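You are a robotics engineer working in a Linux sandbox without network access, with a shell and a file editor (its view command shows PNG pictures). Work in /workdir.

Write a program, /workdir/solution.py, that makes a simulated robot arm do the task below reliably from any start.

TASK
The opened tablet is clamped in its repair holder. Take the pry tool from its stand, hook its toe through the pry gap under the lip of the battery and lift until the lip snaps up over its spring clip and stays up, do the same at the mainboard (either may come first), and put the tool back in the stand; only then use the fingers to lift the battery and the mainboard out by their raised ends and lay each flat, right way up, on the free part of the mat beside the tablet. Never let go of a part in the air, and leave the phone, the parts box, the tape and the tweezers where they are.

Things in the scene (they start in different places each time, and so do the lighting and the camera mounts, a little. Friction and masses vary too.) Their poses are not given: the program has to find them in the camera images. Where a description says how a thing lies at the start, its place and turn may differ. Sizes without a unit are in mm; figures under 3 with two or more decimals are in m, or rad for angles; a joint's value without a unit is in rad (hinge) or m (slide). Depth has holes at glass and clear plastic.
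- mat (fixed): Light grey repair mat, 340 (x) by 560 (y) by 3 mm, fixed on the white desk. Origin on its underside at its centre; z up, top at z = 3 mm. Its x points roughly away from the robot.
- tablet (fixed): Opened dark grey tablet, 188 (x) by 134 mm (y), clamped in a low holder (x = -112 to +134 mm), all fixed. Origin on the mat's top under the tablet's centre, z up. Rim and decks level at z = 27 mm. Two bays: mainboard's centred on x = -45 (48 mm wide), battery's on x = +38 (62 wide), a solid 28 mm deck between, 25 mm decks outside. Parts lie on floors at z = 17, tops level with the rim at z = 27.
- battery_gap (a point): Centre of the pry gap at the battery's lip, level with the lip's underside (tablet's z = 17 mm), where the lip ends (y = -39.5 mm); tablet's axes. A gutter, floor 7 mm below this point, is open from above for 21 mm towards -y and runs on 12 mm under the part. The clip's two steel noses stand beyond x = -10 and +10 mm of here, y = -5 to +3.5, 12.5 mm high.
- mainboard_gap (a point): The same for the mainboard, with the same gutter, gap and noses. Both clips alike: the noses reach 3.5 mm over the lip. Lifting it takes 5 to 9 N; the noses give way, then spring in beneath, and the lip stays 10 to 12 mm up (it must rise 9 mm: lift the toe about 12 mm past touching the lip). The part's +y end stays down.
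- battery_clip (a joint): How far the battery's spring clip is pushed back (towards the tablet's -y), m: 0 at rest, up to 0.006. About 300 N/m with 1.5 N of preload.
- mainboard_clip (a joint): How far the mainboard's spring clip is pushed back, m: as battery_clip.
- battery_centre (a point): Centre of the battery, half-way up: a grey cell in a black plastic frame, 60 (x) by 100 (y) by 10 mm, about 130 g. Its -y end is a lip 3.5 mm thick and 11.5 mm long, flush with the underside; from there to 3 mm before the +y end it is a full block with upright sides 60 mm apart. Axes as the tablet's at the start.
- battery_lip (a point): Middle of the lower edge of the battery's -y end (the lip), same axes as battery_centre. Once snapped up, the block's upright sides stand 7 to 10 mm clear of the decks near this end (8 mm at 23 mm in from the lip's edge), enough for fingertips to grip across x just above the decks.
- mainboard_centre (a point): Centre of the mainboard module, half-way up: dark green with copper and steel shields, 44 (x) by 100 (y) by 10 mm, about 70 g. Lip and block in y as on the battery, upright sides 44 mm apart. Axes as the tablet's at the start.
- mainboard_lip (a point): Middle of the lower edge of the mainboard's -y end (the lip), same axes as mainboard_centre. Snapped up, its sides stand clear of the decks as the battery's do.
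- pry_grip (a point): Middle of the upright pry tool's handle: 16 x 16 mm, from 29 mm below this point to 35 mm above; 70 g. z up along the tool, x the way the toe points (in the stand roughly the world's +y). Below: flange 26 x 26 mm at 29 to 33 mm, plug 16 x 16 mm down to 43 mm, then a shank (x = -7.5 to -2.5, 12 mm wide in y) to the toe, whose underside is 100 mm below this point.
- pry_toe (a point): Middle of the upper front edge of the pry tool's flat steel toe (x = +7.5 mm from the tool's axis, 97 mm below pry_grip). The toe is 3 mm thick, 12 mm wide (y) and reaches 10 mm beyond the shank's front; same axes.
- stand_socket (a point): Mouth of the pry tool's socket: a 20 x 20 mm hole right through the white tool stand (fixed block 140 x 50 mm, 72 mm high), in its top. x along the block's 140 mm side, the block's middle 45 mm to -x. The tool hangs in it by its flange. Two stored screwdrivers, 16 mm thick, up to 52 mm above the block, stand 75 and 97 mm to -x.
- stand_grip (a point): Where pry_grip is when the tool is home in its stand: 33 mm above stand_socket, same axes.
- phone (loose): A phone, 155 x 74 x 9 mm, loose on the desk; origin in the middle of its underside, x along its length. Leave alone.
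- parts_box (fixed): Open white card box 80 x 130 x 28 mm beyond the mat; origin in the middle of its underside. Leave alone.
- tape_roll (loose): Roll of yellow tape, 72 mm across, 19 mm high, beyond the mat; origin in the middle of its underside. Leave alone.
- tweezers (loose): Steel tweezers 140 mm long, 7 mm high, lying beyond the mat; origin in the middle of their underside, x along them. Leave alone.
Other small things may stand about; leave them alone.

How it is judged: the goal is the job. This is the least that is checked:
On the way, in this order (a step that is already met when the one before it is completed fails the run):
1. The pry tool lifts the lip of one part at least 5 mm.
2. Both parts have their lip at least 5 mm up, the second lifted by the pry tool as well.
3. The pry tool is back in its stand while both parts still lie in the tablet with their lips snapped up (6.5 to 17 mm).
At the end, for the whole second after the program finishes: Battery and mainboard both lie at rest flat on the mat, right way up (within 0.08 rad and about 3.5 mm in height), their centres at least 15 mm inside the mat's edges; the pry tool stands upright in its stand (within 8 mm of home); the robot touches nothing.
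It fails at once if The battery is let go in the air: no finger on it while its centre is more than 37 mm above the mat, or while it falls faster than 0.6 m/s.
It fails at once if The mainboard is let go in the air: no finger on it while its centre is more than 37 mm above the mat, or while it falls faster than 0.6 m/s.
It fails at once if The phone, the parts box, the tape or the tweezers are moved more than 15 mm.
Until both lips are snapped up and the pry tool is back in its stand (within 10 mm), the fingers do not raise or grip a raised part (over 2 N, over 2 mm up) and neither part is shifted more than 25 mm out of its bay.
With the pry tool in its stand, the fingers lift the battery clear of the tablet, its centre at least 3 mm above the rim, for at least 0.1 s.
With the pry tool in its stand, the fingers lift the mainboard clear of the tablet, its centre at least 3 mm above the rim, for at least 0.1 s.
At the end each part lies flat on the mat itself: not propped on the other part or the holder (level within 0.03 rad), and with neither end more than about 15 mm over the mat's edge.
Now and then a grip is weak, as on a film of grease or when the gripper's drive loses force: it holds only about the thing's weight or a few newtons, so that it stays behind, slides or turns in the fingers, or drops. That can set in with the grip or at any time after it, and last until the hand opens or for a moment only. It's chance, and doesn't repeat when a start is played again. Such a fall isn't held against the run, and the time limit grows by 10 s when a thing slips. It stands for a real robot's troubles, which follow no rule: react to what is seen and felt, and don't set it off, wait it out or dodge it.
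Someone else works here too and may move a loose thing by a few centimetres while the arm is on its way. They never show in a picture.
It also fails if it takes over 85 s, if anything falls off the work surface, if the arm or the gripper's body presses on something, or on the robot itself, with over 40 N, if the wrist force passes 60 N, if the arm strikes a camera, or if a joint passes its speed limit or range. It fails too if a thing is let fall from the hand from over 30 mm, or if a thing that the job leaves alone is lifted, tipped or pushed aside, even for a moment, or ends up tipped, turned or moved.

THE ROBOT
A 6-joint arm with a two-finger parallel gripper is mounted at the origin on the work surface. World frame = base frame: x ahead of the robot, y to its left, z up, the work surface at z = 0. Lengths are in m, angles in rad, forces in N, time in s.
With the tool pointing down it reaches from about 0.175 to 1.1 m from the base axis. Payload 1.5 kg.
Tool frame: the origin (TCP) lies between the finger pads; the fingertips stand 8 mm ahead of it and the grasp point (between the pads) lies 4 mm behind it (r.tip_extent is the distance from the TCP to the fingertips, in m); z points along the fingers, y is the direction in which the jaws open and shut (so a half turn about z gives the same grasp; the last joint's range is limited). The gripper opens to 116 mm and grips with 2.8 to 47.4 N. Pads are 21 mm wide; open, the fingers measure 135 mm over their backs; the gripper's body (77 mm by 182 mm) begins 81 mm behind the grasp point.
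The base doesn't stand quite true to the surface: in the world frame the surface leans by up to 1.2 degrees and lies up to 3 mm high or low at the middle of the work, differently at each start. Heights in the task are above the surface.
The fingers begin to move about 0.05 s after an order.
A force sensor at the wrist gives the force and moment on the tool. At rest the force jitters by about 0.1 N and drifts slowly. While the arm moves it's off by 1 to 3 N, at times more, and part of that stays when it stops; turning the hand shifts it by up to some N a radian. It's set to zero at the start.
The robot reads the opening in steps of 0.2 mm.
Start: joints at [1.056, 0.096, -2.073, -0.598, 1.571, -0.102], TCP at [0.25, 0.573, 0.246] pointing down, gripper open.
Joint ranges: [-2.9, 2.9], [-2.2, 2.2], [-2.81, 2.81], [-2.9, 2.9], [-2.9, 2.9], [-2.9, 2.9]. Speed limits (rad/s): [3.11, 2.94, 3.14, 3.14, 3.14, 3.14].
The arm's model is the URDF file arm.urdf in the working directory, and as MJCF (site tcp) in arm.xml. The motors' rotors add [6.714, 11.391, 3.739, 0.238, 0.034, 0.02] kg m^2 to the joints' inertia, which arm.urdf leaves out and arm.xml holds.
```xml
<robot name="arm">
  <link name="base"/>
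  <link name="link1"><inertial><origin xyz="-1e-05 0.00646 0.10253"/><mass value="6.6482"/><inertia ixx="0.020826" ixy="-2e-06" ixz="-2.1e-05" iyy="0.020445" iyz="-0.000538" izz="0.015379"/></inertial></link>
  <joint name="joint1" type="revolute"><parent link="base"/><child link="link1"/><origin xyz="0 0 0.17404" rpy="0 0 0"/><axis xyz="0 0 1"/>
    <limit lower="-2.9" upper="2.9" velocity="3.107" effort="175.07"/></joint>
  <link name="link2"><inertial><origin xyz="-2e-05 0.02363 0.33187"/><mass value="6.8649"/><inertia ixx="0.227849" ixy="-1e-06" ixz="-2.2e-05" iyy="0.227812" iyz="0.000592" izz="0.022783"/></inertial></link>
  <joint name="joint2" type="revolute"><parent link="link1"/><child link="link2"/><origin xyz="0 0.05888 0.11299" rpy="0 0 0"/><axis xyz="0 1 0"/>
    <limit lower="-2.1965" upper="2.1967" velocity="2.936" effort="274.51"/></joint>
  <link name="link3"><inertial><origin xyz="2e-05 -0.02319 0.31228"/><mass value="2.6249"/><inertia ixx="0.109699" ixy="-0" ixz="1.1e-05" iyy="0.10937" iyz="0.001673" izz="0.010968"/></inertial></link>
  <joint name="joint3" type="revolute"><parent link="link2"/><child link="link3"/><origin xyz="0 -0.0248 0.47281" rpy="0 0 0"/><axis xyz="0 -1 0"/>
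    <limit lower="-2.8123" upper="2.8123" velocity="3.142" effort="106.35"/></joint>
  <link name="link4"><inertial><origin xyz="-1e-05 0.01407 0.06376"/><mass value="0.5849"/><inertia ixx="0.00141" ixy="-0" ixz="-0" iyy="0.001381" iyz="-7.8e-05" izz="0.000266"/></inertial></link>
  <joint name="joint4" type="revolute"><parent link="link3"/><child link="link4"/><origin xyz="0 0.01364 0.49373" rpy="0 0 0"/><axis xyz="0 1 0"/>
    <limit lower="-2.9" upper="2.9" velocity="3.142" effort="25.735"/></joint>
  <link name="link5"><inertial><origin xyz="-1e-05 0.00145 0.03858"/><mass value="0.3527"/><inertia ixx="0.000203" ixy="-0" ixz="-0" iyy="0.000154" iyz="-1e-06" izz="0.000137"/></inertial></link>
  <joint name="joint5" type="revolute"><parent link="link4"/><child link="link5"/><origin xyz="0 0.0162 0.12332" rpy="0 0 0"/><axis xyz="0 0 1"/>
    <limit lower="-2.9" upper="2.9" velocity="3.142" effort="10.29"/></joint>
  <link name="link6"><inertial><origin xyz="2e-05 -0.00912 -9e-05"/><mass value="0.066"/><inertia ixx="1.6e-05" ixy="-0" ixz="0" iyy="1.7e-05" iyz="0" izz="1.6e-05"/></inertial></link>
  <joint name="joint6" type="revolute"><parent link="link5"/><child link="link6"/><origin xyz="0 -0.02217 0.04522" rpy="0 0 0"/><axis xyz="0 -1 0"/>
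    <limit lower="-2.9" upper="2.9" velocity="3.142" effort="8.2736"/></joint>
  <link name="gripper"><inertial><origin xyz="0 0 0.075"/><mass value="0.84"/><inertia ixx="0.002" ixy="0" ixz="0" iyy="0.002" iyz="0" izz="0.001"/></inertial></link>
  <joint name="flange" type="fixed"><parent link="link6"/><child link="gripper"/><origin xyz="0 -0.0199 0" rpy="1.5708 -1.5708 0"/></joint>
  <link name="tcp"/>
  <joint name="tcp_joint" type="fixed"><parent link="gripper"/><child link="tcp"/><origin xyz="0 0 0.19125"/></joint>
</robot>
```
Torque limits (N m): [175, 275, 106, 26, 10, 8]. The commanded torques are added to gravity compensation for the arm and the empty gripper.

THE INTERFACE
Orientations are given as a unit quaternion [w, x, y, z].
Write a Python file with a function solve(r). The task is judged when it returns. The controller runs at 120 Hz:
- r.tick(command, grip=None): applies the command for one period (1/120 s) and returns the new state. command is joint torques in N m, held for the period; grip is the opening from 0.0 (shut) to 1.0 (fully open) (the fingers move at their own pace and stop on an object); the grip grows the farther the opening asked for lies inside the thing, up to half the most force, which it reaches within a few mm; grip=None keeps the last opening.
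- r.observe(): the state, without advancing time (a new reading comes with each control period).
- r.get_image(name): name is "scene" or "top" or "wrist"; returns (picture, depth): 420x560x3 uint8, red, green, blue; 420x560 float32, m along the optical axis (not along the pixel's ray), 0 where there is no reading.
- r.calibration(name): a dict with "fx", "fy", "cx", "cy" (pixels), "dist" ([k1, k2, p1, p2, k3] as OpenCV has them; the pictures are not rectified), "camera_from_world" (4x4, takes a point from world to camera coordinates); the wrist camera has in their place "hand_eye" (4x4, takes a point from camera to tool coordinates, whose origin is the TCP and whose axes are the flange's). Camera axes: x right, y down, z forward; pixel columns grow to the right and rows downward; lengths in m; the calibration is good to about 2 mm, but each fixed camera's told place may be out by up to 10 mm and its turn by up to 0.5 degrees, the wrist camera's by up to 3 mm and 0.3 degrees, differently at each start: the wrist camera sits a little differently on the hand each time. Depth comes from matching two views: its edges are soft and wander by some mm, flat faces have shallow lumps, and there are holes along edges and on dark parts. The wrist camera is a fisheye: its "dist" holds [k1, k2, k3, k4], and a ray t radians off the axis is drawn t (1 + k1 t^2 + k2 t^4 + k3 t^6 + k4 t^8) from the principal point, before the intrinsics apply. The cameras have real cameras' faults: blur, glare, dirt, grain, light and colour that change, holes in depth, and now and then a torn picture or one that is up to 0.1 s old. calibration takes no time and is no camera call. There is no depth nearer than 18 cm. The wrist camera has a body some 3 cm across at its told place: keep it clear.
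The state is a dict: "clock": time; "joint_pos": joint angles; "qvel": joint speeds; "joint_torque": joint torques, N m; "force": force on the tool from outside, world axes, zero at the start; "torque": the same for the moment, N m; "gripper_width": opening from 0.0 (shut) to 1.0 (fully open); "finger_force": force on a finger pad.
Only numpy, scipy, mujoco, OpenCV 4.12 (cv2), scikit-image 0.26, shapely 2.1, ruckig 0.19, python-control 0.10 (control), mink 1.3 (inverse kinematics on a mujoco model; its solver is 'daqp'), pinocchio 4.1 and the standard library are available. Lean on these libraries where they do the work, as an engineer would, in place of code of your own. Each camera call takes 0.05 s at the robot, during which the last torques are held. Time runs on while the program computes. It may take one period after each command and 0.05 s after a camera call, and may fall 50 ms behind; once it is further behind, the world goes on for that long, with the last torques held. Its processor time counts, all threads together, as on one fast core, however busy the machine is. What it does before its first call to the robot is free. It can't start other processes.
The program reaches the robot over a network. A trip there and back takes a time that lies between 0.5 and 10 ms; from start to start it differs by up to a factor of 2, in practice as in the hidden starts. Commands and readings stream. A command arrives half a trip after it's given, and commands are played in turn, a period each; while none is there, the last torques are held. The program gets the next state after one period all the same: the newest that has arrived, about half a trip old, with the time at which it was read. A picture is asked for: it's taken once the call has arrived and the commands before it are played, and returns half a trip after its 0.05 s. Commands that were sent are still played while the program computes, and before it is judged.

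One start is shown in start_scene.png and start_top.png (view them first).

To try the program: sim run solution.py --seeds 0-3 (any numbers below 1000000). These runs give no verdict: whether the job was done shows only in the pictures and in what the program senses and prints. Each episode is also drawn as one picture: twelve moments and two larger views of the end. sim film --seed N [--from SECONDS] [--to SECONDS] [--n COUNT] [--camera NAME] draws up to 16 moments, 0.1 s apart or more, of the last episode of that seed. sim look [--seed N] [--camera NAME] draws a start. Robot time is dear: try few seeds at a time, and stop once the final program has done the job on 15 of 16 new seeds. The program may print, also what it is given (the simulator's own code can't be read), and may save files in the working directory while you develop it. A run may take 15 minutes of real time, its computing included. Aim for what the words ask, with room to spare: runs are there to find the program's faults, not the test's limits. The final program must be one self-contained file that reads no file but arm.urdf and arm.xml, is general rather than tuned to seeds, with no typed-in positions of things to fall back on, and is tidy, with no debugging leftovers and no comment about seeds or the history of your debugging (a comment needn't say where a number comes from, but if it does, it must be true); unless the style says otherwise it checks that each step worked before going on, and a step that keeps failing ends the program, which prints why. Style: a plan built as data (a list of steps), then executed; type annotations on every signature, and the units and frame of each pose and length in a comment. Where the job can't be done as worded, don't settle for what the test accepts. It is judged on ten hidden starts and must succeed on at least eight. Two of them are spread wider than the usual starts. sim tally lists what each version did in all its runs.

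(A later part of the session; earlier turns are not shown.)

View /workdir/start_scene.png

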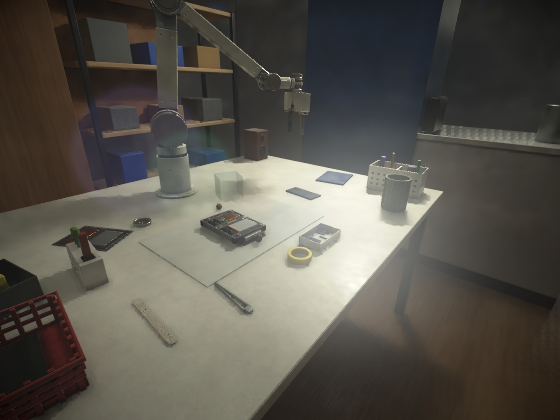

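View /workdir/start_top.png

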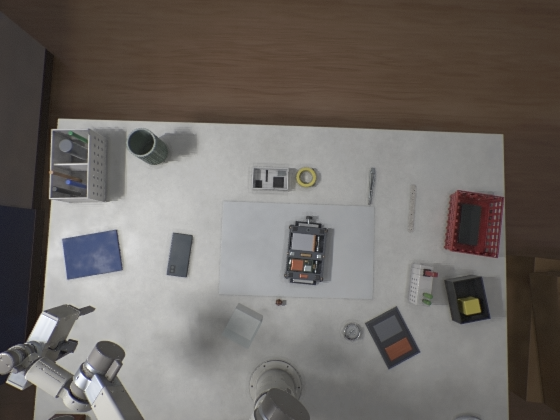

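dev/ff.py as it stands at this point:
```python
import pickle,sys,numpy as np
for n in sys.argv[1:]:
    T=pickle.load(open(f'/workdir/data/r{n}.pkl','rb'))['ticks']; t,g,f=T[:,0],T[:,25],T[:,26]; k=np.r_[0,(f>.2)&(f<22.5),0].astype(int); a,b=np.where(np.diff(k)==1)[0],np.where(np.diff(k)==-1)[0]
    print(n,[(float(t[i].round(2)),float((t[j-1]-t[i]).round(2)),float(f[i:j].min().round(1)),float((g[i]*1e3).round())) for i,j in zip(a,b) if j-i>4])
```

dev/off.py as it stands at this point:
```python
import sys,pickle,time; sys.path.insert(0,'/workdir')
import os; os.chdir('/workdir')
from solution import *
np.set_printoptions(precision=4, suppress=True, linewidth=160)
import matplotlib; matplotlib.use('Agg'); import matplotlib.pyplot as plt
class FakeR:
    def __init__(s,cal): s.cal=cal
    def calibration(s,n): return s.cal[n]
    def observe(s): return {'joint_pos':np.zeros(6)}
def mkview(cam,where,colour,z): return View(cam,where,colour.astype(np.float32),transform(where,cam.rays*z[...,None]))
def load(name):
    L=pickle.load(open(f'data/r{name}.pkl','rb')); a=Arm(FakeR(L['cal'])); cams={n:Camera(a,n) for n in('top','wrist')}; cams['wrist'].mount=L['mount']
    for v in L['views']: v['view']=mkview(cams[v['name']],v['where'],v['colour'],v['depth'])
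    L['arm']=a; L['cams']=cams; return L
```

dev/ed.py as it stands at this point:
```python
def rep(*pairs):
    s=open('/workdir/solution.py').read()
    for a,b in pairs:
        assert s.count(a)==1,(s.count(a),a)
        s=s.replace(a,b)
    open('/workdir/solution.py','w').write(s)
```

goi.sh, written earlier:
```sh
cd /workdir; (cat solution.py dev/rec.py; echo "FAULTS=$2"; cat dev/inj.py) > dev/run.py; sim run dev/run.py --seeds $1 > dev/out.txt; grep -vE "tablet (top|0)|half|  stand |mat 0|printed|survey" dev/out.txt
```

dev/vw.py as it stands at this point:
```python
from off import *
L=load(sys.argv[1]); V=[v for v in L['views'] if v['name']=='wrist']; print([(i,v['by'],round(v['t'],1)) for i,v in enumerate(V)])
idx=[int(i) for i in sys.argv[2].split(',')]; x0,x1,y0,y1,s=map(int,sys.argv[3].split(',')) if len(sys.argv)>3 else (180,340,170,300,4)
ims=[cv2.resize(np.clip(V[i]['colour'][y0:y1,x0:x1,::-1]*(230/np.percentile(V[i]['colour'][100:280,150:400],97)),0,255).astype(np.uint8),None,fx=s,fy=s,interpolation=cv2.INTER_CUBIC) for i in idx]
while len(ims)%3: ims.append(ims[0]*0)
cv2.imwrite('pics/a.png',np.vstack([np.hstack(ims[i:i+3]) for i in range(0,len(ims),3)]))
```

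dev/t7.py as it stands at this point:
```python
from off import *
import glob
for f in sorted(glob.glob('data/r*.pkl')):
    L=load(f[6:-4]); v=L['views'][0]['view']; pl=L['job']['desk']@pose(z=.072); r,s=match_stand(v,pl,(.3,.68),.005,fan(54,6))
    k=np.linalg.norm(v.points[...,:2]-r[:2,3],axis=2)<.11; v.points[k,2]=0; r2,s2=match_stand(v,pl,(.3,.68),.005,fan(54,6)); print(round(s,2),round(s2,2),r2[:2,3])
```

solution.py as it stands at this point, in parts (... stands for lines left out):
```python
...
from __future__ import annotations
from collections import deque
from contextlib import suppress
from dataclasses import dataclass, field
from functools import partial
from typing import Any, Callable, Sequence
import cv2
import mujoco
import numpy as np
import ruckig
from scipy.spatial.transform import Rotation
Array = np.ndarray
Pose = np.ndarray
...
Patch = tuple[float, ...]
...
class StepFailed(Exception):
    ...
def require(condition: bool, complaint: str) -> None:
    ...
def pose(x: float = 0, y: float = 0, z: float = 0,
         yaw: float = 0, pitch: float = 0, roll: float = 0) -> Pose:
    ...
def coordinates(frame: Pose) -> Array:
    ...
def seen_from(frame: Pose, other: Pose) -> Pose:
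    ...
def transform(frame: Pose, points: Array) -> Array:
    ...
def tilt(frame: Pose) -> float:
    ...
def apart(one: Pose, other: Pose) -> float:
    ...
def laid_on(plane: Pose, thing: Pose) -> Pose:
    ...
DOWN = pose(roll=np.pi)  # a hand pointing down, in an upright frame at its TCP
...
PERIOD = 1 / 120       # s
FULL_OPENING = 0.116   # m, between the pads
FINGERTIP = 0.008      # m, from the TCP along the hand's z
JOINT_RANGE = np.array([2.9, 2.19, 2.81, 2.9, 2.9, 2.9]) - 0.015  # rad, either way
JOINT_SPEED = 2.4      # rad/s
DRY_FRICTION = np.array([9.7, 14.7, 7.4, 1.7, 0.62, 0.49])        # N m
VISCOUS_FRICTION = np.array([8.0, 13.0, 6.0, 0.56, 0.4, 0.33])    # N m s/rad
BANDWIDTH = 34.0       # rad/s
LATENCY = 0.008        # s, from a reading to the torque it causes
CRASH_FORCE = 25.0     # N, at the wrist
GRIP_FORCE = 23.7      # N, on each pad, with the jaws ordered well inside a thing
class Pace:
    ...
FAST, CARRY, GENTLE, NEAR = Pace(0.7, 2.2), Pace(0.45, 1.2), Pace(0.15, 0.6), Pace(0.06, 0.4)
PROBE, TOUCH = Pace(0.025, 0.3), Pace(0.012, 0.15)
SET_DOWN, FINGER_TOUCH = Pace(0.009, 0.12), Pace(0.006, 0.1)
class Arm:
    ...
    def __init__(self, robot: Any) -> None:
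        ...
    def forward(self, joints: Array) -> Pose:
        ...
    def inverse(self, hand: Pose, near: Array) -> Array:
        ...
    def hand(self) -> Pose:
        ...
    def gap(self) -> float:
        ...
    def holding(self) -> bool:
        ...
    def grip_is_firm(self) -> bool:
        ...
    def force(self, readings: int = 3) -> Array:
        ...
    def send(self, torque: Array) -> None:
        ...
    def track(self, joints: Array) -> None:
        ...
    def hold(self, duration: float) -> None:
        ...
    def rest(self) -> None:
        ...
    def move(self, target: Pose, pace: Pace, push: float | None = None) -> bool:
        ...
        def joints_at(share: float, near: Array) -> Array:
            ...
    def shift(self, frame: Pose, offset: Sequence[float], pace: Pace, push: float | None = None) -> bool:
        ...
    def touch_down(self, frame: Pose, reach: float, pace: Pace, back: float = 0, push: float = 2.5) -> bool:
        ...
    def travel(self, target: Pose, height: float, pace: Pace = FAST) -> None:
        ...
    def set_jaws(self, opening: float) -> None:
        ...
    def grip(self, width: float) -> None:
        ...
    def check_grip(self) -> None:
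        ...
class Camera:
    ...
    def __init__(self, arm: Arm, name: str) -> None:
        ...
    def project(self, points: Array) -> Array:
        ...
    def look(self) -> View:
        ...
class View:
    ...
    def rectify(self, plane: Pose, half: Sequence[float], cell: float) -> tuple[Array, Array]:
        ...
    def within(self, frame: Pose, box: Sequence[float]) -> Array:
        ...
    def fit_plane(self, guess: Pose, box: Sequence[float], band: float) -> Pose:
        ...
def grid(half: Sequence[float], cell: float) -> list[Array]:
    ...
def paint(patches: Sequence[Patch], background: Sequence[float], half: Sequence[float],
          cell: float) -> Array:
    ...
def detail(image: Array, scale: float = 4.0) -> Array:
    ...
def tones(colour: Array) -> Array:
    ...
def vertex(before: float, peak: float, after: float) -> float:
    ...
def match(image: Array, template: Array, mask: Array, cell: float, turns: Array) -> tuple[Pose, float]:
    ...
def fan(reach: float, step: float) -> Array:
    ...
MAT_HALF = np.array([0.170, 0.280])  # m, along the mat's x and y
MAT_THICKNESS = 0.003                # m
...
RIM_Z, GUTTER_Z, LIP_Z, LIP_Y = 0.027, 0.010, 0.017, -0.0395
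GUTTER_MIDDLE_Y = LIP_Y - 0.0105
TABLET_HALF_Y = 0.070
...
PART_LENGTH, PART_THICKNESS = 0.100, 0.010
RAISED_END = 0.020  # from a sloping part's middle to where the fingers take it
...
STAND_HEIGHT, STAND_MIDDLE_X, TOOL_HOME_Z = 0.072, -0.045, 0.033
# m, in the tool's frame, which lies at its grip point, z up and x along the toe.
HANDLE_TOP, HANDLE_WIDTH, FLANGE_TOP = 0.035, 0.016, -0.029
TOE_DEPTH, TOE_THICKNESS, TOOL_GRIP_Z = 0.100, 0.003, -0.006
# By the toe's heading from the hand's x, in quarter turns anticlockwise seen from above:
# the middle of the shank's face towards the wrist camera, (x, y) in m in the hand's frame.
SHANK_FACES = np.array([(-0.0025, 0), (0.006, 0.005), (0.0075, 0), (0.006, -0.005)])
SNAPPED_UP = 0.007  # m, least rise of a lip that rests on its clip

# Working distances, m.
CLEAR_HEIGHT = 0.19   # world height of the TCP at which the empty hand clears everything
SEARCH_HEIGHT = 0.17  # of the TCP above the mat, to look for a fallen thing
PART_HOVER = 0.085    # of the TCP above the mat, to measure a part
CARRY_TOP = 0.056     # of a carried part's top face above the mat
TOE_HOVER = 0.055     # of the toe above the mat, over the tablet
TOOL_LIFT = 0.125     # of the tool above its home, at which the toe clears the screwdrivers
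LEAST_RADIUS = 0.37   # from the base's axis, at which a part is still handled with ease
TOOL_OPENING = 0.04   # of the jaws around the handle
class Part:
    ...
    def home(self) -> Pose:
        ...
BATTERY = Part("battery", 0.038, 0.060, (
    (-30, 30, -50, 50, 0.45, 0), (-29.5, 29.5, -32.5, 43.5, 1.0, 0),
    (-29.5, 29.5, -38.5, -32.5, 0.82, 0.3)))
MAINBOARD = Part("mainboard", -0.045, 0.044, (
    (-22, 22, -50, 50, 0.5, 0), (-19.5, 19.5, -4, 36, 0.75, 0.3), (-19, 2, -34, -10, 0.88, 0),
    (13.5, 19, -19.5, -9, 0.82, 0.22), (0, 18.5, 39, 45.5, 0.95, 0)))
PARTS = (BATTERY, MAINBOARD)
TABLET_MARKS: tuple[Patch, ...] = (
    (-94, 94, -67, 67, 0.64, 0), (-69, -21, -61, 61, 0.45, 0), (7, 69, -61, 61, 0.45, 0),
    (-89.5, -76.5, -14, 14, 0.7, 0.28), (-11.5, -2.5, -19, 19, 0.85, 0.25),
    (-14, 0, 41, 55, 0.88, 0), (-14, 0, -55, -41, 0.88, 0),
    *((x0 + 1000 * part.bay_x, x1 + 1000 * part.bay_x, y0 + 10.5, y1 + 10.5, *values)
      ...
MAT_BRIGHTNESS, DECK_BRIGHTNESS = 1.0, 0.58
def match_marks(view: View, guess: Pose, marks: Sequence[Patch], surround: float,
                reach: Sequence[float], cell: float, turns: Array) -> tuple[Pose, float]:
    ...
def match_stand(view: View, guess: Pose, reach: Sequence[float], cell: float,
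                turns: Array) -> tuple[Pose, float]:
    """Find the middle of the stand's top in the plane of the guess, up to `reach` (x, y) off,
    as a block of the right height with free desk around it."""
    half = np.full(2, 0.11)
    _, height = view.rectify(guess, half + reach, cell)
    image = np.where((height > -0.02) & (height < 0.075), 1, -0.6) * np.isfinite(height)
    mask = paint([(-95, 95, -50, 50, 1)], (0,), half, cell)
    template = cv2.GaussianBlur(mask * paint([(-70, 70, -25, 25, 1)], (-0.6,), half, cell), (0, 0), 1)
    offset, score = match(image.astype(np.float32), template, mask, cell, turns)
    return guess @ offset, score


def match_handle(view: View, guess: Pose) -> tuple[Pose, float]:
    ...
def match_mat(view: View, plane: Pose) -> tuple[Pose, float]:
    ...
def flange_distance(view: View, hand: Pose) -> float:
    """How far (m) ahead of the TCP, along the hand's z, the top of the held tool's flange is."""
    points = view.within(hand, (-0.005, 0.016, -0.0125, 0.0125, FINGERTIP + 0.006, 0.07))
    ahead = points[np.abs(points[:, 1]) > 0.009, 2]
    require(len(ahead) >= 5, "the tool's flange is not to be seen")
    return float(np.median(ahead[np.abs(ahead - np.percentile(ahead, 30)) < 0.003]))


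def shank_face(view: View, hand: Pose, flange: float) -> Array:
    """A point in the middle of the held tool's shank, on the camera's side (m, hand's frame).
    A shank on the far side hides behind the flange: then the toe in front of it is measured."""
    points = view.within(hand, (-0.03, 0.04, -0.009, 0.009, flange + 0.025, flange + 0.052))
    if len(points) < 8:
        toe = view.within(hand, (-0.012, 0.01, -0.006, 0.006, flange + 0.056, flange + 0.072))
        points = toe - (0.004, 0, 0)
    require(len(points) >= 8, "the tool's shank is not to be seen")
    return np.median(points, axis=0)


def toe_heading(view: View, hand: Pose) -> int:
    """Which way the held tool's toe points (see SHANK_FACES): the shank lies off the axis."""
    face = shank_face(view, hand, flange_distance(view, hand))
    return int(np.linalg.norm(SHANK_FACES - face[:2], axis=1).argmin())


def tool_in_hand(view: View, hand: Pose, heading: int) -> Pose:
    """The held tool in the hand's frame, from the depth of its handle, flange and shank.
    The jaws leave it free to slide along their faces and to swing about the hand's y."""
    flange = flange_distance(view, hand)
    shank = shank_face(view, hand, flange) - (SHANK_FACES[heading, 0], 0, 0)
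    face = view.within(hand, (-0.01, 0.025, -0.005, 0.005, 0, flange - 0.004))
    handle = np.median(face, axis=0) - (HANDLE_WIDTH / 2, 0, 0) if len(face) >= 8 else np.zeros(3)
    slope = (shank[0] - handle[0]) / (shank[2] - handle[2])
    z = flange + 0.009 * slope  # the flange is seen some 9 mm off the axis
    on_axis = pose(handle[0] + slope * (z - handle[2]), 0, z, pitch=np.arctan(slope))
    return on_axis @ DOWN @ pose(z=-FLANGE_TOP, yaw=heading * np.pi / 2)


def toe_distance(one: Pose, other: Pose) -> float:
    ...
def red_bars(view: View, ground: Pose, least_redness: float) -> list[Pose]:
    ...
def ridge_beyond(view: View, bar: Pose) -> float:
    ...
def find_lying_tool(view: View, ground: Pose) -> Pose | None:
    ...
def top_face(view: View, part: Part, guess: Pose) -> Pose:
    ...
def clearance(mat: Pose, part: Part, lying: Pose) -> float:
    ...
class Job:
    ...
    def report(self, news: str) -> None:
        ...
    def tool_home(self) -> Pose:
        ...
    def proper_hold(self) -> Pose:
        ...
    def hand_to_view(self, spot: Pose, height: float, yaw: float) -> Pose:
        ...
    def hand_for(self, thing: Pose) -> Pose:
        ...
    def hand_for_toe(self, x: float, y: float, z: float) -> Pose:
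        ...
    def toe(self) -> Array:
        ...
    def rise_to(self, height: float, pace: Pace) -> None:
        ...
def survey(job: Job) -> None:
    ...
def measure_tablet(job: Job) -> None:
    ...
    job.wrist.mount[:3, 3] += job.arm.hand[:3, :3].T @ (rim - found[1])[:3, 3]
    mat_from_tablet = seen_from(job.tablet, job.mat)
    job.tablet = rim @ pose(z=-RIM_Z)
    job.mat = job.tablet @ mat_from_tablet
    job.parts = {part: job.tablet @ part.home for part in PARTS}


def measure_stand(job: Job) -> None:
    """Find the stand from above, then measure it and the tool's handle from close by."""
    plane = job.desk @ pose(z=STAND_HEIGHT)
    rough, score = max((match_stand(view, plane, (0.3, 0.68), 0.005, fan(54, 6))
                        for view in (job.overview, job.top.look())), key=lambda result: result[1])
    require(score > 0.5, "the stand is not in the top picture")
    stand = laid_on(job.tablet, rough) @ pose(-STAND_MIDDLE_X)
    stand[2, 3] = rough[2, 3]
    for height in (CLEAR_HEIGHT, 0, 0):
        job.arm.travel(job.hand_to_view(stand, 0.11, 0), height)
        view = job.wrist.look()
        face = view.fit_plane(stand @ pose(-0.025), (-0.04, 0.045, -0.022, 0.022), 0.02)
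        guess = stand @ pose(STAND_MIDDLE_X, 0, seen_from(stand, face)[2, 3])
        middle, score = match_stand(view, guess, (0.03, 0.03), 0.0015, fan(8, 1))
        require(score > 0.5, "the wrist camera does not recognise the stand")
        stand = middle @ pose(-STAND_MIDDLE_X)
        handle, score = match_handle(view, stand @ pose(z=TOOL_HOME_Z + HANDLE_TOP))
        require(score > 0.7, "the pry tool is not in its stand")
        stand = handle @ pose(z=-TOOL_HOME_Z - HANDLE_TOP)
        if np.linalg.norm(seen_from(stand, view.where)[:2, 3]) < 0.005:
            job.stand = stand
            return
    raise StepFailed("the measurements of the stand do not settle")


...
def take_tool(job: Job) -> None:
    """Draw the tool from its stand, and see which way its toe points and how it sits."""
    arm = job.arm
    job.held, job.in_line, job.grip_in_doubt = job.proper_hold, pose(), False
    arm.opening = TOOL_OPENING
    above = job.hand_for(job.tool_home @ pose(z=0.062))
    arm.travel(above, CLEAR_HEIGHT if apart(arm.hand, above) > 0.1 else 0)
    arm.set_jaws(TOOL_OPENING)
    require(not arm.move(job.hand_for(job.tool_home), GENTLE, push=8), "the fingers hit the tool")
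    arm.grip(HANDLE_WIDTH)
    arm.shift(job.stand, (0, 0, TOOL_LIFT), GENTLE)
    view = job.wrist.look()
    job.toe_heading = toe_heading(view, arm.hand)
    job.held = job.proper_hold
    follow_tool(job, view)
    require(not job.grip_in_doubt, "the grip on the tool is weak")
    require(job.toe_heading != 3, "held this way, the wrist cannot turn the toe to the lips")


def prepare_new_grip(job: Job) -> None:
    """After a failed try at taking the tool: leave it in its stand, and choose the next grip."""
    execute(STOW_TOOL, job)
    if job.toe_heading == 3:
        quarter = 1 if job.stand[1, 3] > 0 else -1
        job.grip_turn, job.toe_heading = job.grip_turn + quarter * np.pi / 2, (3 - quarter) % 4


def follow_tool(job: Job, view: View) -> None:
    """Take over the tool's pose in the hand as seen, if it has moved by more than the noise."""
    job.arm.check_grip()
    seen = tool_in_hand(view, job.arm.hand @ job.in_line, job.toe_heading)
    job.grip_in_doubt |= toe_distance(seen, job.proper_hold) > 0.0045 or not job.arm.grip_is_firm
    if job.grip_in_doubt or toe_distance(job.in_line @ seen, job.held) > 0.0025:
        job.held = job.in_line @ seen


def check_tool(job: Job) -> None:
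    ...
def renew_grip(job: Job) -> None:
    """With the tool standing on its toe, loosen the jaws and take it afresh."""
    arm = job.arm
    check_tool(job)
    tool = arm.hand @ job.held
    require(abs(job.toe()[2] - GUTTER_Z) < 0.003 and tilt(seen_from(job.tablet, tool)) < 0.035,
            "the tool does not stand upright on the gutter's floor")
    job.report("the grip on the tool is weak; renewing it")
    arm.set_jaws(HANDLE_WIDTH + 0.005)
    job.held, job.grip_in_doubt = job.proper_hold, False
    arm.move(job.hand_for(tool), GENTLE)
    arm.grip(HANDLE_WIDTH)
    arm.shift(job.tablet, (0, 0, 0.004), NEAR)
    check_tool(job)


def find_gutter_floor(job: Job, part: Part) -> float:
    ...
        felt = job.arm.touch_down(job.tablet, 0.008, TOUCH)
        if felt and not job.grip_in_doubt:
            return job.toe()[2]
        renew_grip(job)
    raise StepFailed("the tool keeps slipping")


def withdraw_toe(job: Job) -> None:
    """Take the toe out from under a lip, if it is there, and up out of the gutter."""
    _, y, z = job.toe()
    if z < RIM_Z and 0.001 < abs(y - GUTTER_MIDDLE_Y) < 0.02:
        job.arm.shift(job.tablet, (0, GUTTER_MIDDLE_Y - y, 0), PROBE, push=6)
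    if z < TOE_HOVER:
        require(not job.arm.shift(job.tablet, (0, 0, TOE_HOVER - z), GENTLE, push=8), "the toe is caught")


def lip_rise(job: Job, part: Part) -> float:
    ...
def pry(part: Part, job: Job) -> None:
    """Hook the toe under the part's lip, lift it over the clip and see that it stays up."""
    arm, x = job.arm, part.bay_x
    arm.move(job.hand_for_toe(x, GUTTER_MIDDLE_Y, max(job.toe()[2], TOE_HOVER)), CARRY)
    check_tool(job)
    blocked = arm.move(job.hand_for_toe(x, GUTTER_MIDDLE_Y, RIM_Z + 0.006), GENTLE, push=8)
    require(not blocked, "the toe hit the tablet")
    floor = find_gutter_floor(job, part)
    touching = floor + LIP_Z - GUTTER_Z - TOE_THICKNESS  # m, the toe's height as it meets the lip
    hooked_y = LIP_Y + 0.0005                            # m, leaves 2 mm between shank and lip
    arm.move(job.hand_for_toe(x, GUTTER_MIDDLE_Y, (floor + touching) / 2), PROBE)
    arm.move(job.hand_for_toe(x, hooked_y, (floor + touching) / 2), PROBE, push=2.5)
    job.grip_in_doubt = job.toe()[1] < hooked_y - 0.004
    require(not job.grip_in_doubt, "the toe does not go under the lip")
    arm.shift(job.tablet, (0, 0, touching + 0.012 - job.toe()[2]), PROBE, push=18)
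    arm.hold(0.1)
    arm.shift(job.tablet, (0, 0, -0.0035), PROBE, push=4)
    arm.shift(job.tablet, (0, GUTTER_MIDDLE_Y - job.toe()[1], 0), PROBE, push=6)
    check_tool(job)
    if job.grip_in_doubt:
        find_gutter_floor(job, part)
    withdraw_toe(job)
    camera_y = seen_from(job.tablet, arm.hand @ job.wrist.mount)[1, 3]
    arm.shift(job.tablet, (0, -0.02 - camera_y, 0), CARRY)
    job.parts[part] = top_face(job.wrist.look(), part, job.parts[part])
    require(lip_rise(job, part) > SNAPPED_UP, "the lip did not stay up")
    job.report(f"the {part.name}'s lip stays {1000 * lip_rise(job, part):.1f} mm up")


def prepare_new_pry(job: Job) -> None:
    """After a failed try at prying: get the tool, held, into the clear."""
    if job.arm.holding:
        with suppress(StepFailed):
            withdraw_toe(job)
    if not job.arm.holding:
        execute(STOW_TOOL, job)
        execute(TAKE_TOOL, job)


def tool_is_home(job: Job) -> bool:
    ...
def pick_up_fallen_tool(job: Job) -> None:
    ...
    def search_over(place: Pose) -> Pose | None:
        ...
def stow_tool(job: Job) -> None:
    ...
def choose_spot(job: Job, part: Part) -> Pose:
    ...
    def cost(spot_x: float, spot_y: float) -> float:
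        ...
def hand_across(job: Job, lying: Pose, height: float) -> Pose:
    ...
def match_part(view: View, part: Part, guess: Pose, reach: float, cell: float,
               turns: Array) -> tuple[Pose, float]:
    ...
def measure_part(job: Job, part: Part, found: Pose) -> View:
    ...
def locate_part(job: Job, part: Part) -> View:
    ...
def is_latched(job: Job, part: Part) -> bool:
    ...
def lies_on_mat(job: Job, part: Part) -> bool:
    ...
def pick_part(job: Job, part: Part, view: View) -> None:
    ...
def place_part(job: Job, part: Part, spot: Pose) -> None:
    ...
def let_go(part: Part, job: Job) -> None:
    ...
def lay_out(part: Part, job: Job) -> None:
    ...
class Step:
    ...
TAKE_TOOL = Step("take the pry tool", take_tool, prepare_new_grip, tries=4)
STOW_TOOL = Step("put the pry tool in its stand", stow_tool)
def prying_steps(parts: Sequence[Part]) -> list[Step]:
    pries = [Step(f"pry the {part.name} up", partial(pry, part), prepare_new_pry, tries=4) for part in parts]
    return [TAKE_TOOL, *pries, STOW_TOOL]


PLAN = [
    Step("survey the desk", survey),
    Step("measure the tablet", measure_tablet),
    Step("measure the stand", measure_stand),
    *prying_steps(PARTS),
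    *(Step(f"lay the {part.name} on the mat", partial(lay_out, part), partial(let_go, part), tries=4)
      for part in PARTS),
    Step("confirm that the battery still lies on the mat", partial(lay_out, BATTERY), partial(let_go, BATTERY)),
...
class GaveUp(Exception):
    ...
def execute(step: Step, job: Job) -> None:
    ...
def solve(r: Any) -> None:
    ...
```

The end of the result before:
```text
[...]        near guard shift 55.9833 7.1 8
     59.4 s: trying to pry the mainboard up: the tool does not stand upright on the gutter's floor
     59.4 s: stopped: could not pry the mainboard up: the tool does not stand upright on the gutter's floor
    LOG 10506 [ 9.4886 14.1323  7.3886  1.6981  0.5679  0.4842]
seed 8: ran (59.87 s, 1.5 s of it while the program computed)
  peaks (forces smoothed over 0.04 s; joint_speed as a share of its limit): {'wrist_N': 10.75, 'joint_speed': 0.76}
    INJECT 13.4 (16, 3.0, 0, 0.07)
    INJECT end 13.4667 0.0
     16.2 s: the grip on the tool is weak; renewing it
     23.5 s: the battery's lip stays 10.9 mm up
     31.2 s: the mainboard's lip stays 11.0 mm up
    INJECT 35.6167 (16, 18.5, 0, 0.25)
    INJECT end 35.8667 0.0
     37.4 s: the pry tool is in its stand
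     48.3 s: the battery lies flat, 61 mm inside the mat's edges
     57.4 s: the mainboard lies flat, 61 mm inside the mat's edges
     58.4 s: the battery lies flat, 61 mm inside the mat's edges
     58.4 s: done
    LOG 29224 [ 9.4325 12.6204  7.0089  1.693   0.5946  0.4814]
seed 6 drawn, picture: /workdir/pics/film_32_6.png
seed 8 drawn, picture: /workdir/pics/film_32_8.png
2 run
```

```bash
cd /workdir; python dev/ff.py 10506; cat > dev/t8.py <<'E'
from off import *
L=load('10506'); V=[v for v in L['views'] if v['name']=='wrist' and abs(v['gap']-.016)<.002 and tilt(v['hand']@DOWN)<.3]
fig,ax=plt.subplots(3,8,figsize=(22,12))
for k,v in enumerate(V):
    w=v['view']; h=toe_heading(w,v['hand']); f=flange_distance(w,v['hand']); print(v['t'],h,f,shank_face(w,v['hand'],f),len(w.within(v['hand'],(-.03,.04,-.009,.009,f+.025,f+.052))),coordinates(seen_from(DOWN@pose(z=.006,yaw=h*np.pi/2),tool_in_hand(w,v['hand'],h))))
    if 1<=k<9:
        P=w.within(v['hand'],(-.03,.04,-.014,.014,0,.11))*1e3; ax[0,k-1].scatter(P[:,0],-P[:,2],c=P[:,1],s=8); ax[1,k-1].scatter(P[:,1],-P[:,2],c=P[:,0],s=8); ax[0,k-1].grid(); ax[2,k-1].imshow(v['colour'][200:270,235:285])
plt.tight_layout(); plt.savefig('pics/a.png',dpi=80)
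E
python dev/t8.py
```

View /workdir/pics/a.png

```text
10506 [(48.99, 3.19, 3.0, 16.0)]
12.4 2 0.023556856039996202 [0.0067 0.0006 0.063 ] 44 [ 0.0006 -0.     -0.0005  0.     -0.0036  0.    ]
32.7583 0 0.023419824663891947 [-0.006  -0.0001  0.0908] 4 [-0.0022  0.     -0.0003  0.      0.0138  0.    ]
34.65 0 0.023439587345213952 [-0.0062 -0.0014  0.0907] 5 [-0.0022  0.     -0.0003  0.      0.0149  0.    ]
40.025 0 0.023390625431921726 [-0.0047 -0.      0.0911] 1 [-0.0027  0.     -0.0004 -0.     -0.006   0.    ]
41.4667 0 0.023498469460941696 [-0.0059 -0.0001  0.0908] 6 [-0.0024  0.     -0.0004  0.      0.0107  0.    ]
42.4583 0 0.02334150649121311 [-0.0074 -0.0011  0.0908] 7 [-0.0018  0.     -0.0001  0.      0.0325  0.    ]
44.425 0 0.023268244740652824 [-0.0043  0.0001  0.0895] 1 [-0.0027  0.     -0.0004 -0.     -0.0096  0.    ]
46.125 0 0.023485893864117577 [-0.0061 -0.      0.0907] 3 [-0.0024  0.     -0.0004  0.      0.0127  0.    ]
48.125 0 0.023275533472116645 [-0.0042  0.0001  0.0901] 5 [-0.0028  0.     -0.0004 -0.     -0.0114  0.    ]
49.575 0 0.026796477716533297 [-0.0019  0.0007  0.0941] 0 [ 0.0006  0.     -0.0038 -0.     -0.0001  0.    ]
51.2083 2 0.022782931722686417 [ 0.0051 -0.0019  0.06  ] 10 [-0.0028 -0.      0.0008  0.     -0.0773  0.    ]
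53.3417 2 0.031699839091188856 [0.0085 0.0008 0.0819] 11 [-0.0027 -0.     -0.0085  0.     -0.0213  0.    ]
55.275 2 0.03183331669158181 [ 0.0368 -0.      0.0822] 53 [-0.0009 -0.     -0.0142 -0.      0.3659 -0.    ]
59.4 2 0.03177459050196017 [ 0.0383 -0.0013  0.0823] 38 [-0.0007 -0.     -0.0146 -0.      0.3872 -0.    ]
```

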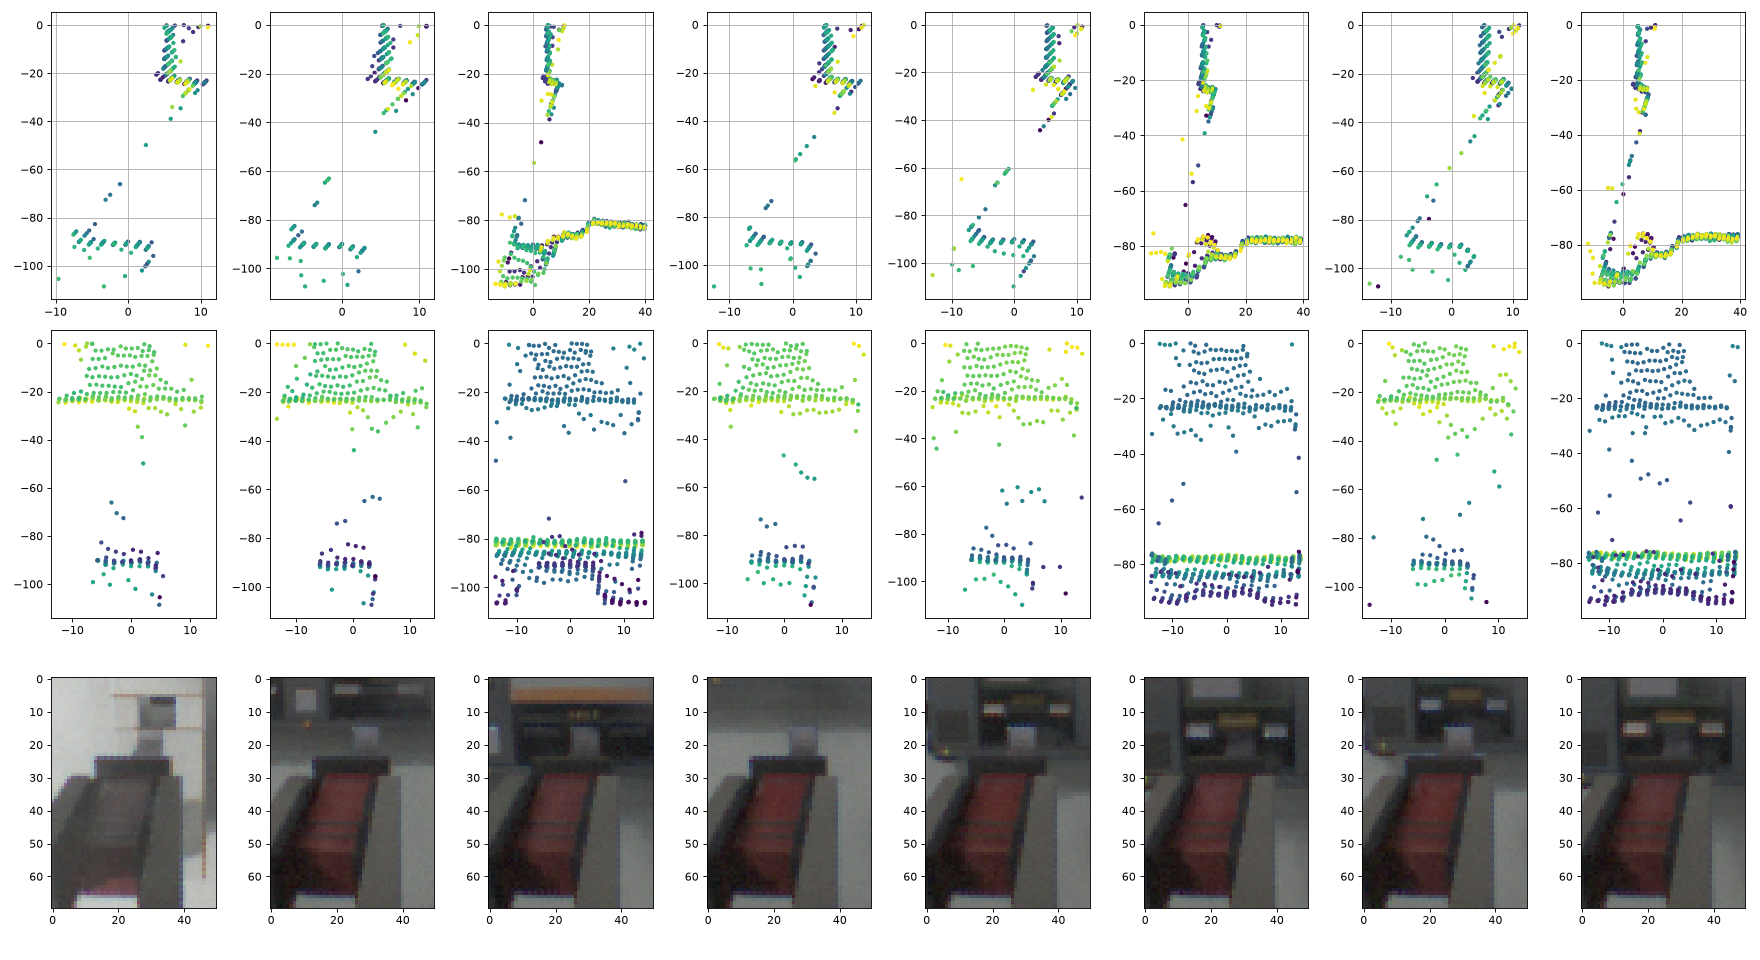

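```bash
cd /workdir/dev; python - <<'E'
from ed import rep
s=open('../solution.py').read()
a=s.index('def shank_face('); b=s.index('def tool_in_hand(')
rep((s[a:b],'''def shank_face(view: View, hand: Pose, flange: float, hidden: bool) -> Array:
    """A point in the middle of the held tool's shank, on the camera's side (m, hand's frame).
    Where the shank is `hidden` behind the flange, the toe in front of it is measured."""
    if hidden:
        toe = view.within(hand, (-0.012, 0.01, -0.006, 0.006, flange + 0.056, flange + 0.072))
        points = toe - (0.004, 0, 0)
    else:
        points = view.within(hand, (-0.018, 0.025, -0.009, 0.009, flange + 0.025, flange + 0.052))
    require(len(points) >= 8, "the tool's shank is not to be seen")
    return np.median(points, axis=0)


def toe_heading(view: View, hand: Pose) -> int:
    """Which way the held tool's toe points (see SHANK_FACES): the shank lies off the axis."""
    flange = flange_distance(view, hand)
    try:
        face = shank_face(view, hand, flange, hidden=False)
    except StepFailed:
        face = shank_face(view, hand, flange, hidden=True)
    return int(np.linalg.norm(SHANK_FACES - face[:2], axis=1).argmin())


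'''),
("shank_face(view, hand, flange) - (SHANK","shank_face(view, hand, flange, hidden=heading == 0) - (SHANK"),
('''    job.grip_in_doubt |= toe_distance(seen, job.proper_hold) > 0.0045 or not job.arm.grip_is_firm
''','''    slip = seen_from(job.proper_hold, seen)
    job.grip_in_doubt |= abs(slip[2, 3]) > 0.003 or tilt(slip) > 0.05 or not job.arm.grip_is_firm
'''),
('''def withdraw_toe(job: Job) -> None:
    """Take the toe out from under a lip, if it is there, and up out of the gutter."""
''','''def withdraw_toe(job: Job, rise: float) -> None:
    """Take the toe out from under a lip, if it is there, and raise it by `rise` (m)."""
'''),
('''    if z < TOE_HOVER:
        require(not job.arm.shift(job.tablet, (0, 0, TOE_HOVER - z), GENTLE, push=8), "the toe is caught")
''','''    require(not job.arm.shift(job.tablet, (0, 0, rise), GENTLE, push=8), "the toe is caught")
'''),
('''    arm.move(job.hand_for_toe(x, GUTTER_MIDDLE_Y, max(job.toe()[2], TOE_HOVER)), CARRY)
    check_tool(job)
    blocked = arm.move(job.hand_for_toe(x, GUTTER_MIDDLE_Y, RIM_Z + 0.006), GENTLE, push=8)
    require(not blocked, "the toe hit the tablet")
''','''    if np.linalg.norm(job.toe()[:2] - (x, GUTTER_MIDDLE_Y)) > 0.015:
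        arm.move(job.hand_for_toe(x, GUTTER_MIDDLE_Y, max(job.toe()[2], TOE_HOVER)), CARRY)
    check_tool(job)
    over_gap = job.hand_for_toe(x, GUTTER_MIDDLE_Y, min(job.toe()[2], RIM_Z + 0.006))
    require(not arm.move(over_gap, GENTLE, push=8), "the toe hit the tablet")
'''),
('''    withdraw_toe(job)
    camera_y''','''    withdraw_toe(job, TOE_HOVER - job.toe()[2])
    camera_y'''),
('''get the tool, held, into the clear."""''','''free the toe, or fetch the tool if it is lost. The toe is
    raised only a little, because a weak grip may leave the tool standing."""'''),
("            withdraw_toe(job)\n","            withdraw_toe(job, 0.006)\n"),
("    image = np.where((height > -0.02) & (height < 0.075), 1, -0.6) * np.isfinite(height)\n","    image = np.select([np.abs(height) < 0.02, (height < 0) | (height > 0.075)], [1, -0.6], 0)\n"),
('''    Step("confirm that the battery still lies on the mat", partial(lay_out, BATTERY), partial(let_go, BATTERY)),''','''    Step("see that the battery has stayed put", partial(lay_out, BATTERY), partial(let_go, BATTERY)),'''),
)
E
python t7.py; cat > t9.py <<'E'
from off import *
import glob
for f in sorted(glob.glob('data/r*.pkl')):
    L=load(f[6:-4]); v=[v for v in L['views'] if v['by']=='measure_stand' and v['name']=='wrist'][-1]; st=L['job']['stand']; r,s=match_stand(v['view'],st@pose(-.045),(.03,.03),.0015,fan(8,1)); print(round(s,2),coordinates(seen_from(st@pose(-.045),r))[[0,1,3]])
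E
python t9.py; bash goi.sh 6,8 "{'10506':[(16,1.95,0,.25)],'29224':[(16,4.3,1.5,99),(16,0.1,0,.5),(16,4.6,1.5,99)]}"
```

```text
0.87 0.58 [0.7031 0.6611]
0.87 0.59 [0.7174 0.6587]
0.92 0.56 [0.7057 0.6622]
0.89 0.58 [0.7144 0.656 ]
0.87 0.57 [0.7035 0.6605]
0.9 0.59 [0.7006 0.6729]
0.9 0.54 [0.7095 0.6637]
0.9 0.56 [0.7156 0.6606]
0.9 0.54 [0.7083 0.6572]
0.83 [-0.0012  0.0003  0.0022]
0.82 [ 0.     -0.0002  0.0019]
0.84 [ 0.      0.0004 -0.0029]
0.83 [ 0.0003 -0.0014  0.0057]
0.83 [-0.      0.0004 -0.002 ]
0.83 [ 0.0008 -0.0001 -0.0014]
0.83 [-0.0001  0.0004  0.0025]
0.83 [-0.0004  0.0005  0.001 ]
0.83 [-0.0005  0.0005  0.0031]
seed 6: stopped at 85.00 s: out of time (85.0 s, 1.23 s of it while the program computed)
  peaks (forces smoothed over 0.04 s; joint_speed as a share of its limit): {'wrist_N': 5.54, 'joint_speed': 0.76}
    INJECT 12.7083 (16, 1.95, 0, 0.25)
    INJECT end 12.9583 0.0
     13.3 s: trying to pry the battery up: it has slipped out of the fingers
       near guard stow_tool 25.7083 5.3 7
     28.9 s: the pry tool is in its stand
     33.0 s: trying to take the pry tool: held this way, the wrist cannot turn the toe to the lips
     38.1 s: the pry tool is in its stand
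     51.4 s: the battery's lip stays 11.3 mm up
     59.0 s: the mainboard's lip stays 11.4 mm up
     66.1 s: the pry tool is in its stand
     77.4 s: the battery lies flat, 78 mm inside the mat's edges
seed 8: ran (71.79 s, 1.41 s of it while the program computed)
  peaks (forces smoothed over 0.04 s; joint_speed as a share of its limit): {'wrist_N': 13.52, 'joint_speed': 0.76}
    INJECT 14.6 (16, 4.3, 1.5, 99)
     15.0 s: trying to pry the battery up: the toe missed the pry gap
     17.1 s: the grip on the tool is weak; renewing it
    INJECT end 17.1333 1.4385960437357426
    INJECT 18.1583 (16, 0.1, 0, 0.5)
    INJECT end 18.6917 0.0
     20.0 s: the grip on the tool is weak; renewing it
    INJECT 25.3333 (16, 4.6, 1.5, 99)
     25.8 s: trying to pry the battery up: the toe missed the pry gap
       near guard shift 26.175 5.1 8
     27.9 s: the grip on the tool is weak; renewing it
    INJECT end 27.95 1.4090726897120476
     35.2 s: the battery's lip stays 10.9 mm up
     42.8 s: the mainboard's lip stays 11.0 mm up
     49.4 s: the pry tool is in its stand
     60.3 s: the battery lies flat, 61 mm inside the mat's edges
     69.3 s: the mainboard lies flat, 62 mm inside the mat's edges
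     70.3 s: the battery lies flat, 60 mm inside the mat's edges
     70.3 s: done
    LOG 29224 [ 9.4465 13.0723  7.0363  1.5729  0.5956  0.4825]
seed 6 drawn, picture: /workdir/pics/film_34_6.png
seed 8 drawn, picture: /workdir/pics/film_34_8.png
2 run
```

```bash
cd /workdir/dev; python - <<'E'
from ed import rep
s=open('../solution.py').read()
a=s.index('def prepare_new_grip('); b=s.index('def follow_tool(')
rep((s[a:b],'''def prepare_new_grip(job: Job) -> None:
    """After a failed try at taking the tool: leave it in its stand."""
    execute(STOW_TOOL, job)


'''),
('''    arm = job.arm
    job.held, job.in_line, job.grip_in_doubt''','''    arm = job.arm
    if job.toe_heading == AWKWARD_HEADING:
        quarter = 1 if job.stand[1, 3] > 0 else -1
        job.grip_turn += quarter * np.pi / 2
        job.toe_heading = (job.toe_heading - quarter) % 4
    job.held, job.in_line, job.grip_in_doubt'''),
("require(job.toe_heading != 3, \"held this way, the wrist cannot turn the toe to the lips\")","require(job.toe_heading != AWKWARD_HEADING, \"the tool has to be gripped from another side\")"),
("SNAPPED_UP = 0.007  # m","AWKWARD_HEADING = 3  # held so, the last joint cannot turn the toe towards the lips\nSNAPPED_UP = 0.007   # m"))
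E
cd ..; md5sum solution.py; sim run solution.py --seeds 200-203; sim run solution.py --seeds 204-207
```

```text
e311435158888de97d43e685d8c2e086  solution.py
seed 200: ran (67.62 s, 1.42 s of it while the program computed)
  peaks (forces smoothed over 0.04 s; joint_speed as a share of its limit): {'wrist_N': 8.92, 'joint_speed': 0.76}
  printed:
     13.0 s: trying to take the pry tool: the grip on the tool is weak
     18.3 s: the pry tool is in its stand
     30.9 s: the battery's lip stays 11.3 mm up
     38.5 s: the mainboard's lip stays 11.5 mm up
     45.7 s: the pry tool is in its stand
     56.3 s: the battery lies flat, 87 mm inside the mat's edges
     65.2 s: the mainboard lies flat, 79 mm inside the mat's edges
     66.1 s: the battery lies flat, 87 mm inside the mat's edges
     66.1 s: done
seed 201: ran (57.96 s, 1.45 s of it while the program computed)
  peaks (forces smoothed over 0.04 s; joint_speed as a share of its limit): {'wrist_N': 10.51, 'joint_speed': 0.77}
  printed:
     21.8 s: the battery's lip stays 11.1 mm up
     29.4 s: the mainboard's lip stays 11.2 mm up
     36.4 s: the pry tool is in its stand
     46.7 s: the battery lies flat, 71 mm inside the mat's edges
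     55.5 s: the mainboard lies flat, 67 mm inside the mat's edges
     56.5 s: the battery lies flat, 71 mm inside the mat's edges
     56.5 s: done
seed 202: ran (61.73 s, 1.64 s of it while the program computed)
  peaks (forces smoothed over 0.04 s; joint_speed as a share of its limit): {'wrist_N': 10.82, 'joint_speed': 0.76}
  printed:
     21.4 s: the battery's lip stays 10.8 mm up
     29.0 s: the mainboard's lip stays 10.8 mm up
     35.7 s: the pry tool is in its stand
     41.3 s: trying to lay the battery on the mat: it has slipped out of the fingers
     50.5 s: the battery lies flat, 52 mm inside the mat's edges
     59.3 s: the mainboard lies flat, 107 mm inside the mat's edges
     60.2 s: the battery lies flat, 52 mm inside the mat's edges
     60.2 s: done
seed 203: ran (55.95 s, 1.46 s of it while the program computed)
  peaks (forces smoothed over 0.04 s; joint_speed as a share of its limit): {'wrist_N': 11.32, 'joint_speed': 0.76}
  printed:
     20.6 s: the battery's lip stays 11.1 mm up
     28.2 s: the mainboard's lip stays 11.1 mm up
     34.7 s: the pry tool is in its stand
     45.0 s: the battery lies flat, 109 mm inside the mat's edges
     53.5 s: the mainboard lies flat, 65 mm inside the mat's edges
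     54.5 s: the battery lies flat, 108 mm inside the mat's edges
     54.5 s: done
seed 200 drawn, picture: /workdir/pics/film_38_200.png
seed 201 drawn, picture: /workdir/pics/film_38_201.png
seed 202 drawn, picture: /workdir/pics/film_38_202.png
seed 203 drawn, picture: /workdir/pics/film_38_203.png
4 run
seed 204: ran (69.07 s, 1.68 s of it while the program computed)
  peaks (forces smoothed over 0.04 s; joint_speed as a share of its limit): {'wrist_N': 11.49, 'joint_speed': 0.76}
  printed:
     21.1 s: the battery's lip stays 11.2 mm up
     28.8 s: the mainboard's lip stays 11.3 mm up
     35.3 s: the pry tool is in its stand
     45.9 s: the battery lies flat, 92 mm inside the mat's edges
     50.0 s: trying to lay the mainboard on the mat: it has slipped out of the fingers
     56.4 s: trying to lay the mainboard on the mat: the mainboard turned in the fingers
     66.6 s: the mainboard lies flat, 74 mm inside the mat's edges
     67.6 s: the battery lies flat, 92 mm inside the mat's edges
     67.6 s: done
seed 205: ran (63.31 s, 1.68 s of it while the program computed)
  peaks (forces smoothed over 0.04 s; joint_speed as a share of its limit): {'wrist_N': 11.47, 'joint_speed': 0.76}
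  printed:
     21.6 s: the battery's lip stays 11.0 mm up
     29.2 s: the mainboard's lip stays 11.4 mm up
     35.9 s: the pry tool is in its stand
     41.9 s: trying to lay the battery on the mat: it has slipped out of the fingers
     51.6 s: the battery lies flat, 54 mm inside the mat's edges
     60.9 s: the mainboard lies flat, 103 mm inside the mat's edges
     61.8 s: the battery lies flat, 54 mm inside the mat's edges
     61.8 s: done
seed 206: ran (55.88 s, 1.18 s of it while the program computed)
  peaks (forces smoothed over 0.04 s; joint_speed as a share of its limit): {'wrist_N': 10.26, 'joint_speed': 0.76}
  printed:
     20.3 s: the battery's lip stays 10.6 mm up
     27.9 s: the mainboard's lip stays 10.9 mm up
     34.4 s: the pry tool is in its stand
     44.8 s: the battery lies flat, 54 mm inside the mat's edges
     53.5 s: the mainboard lies flat, 53 mm inside the mat's edges
     54.4 s: the battery lies flat, 54 mm inside the mat's edges
     54.4 s: done
seed 207: ran (65.22 s, 1.73 s of it while the program computed)
  peaks (forces smoothed over 0.04 s; joint_speed as a share of its limit): {'wrist_N': 14.11, 'joint_speed': 0.77}
  printed:
     21.6 s: the battery's lip stays 11.0 mm up
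     29.3 s: the mainboard's lip stays 11.1 mm up
     36.3 s: the pry tool is in its stand
     46.6 s: the battery lies flat, 105 mm inside the mat's edges
     52.5 s: trying to lay the mainboard on the mat: the mainboard turned in the fingers
     62.8 s: the mainboard lies flat, 48 mm inside the mat's edges
     63.7 s: the battery lies flat, 105 mm inside the mat's edges
     63.7 s: done
seed 204 drawn, picture: /workdir/pics/film_42_204.png
seed 205 drawn, picture: /workdir/pics/film_42_205.png
seed 206 drawn, picture: /workdir/pics/film_42_206.png
seed 207 drawn, picture: /workdir/pics/film_42_207.png
4 run
```

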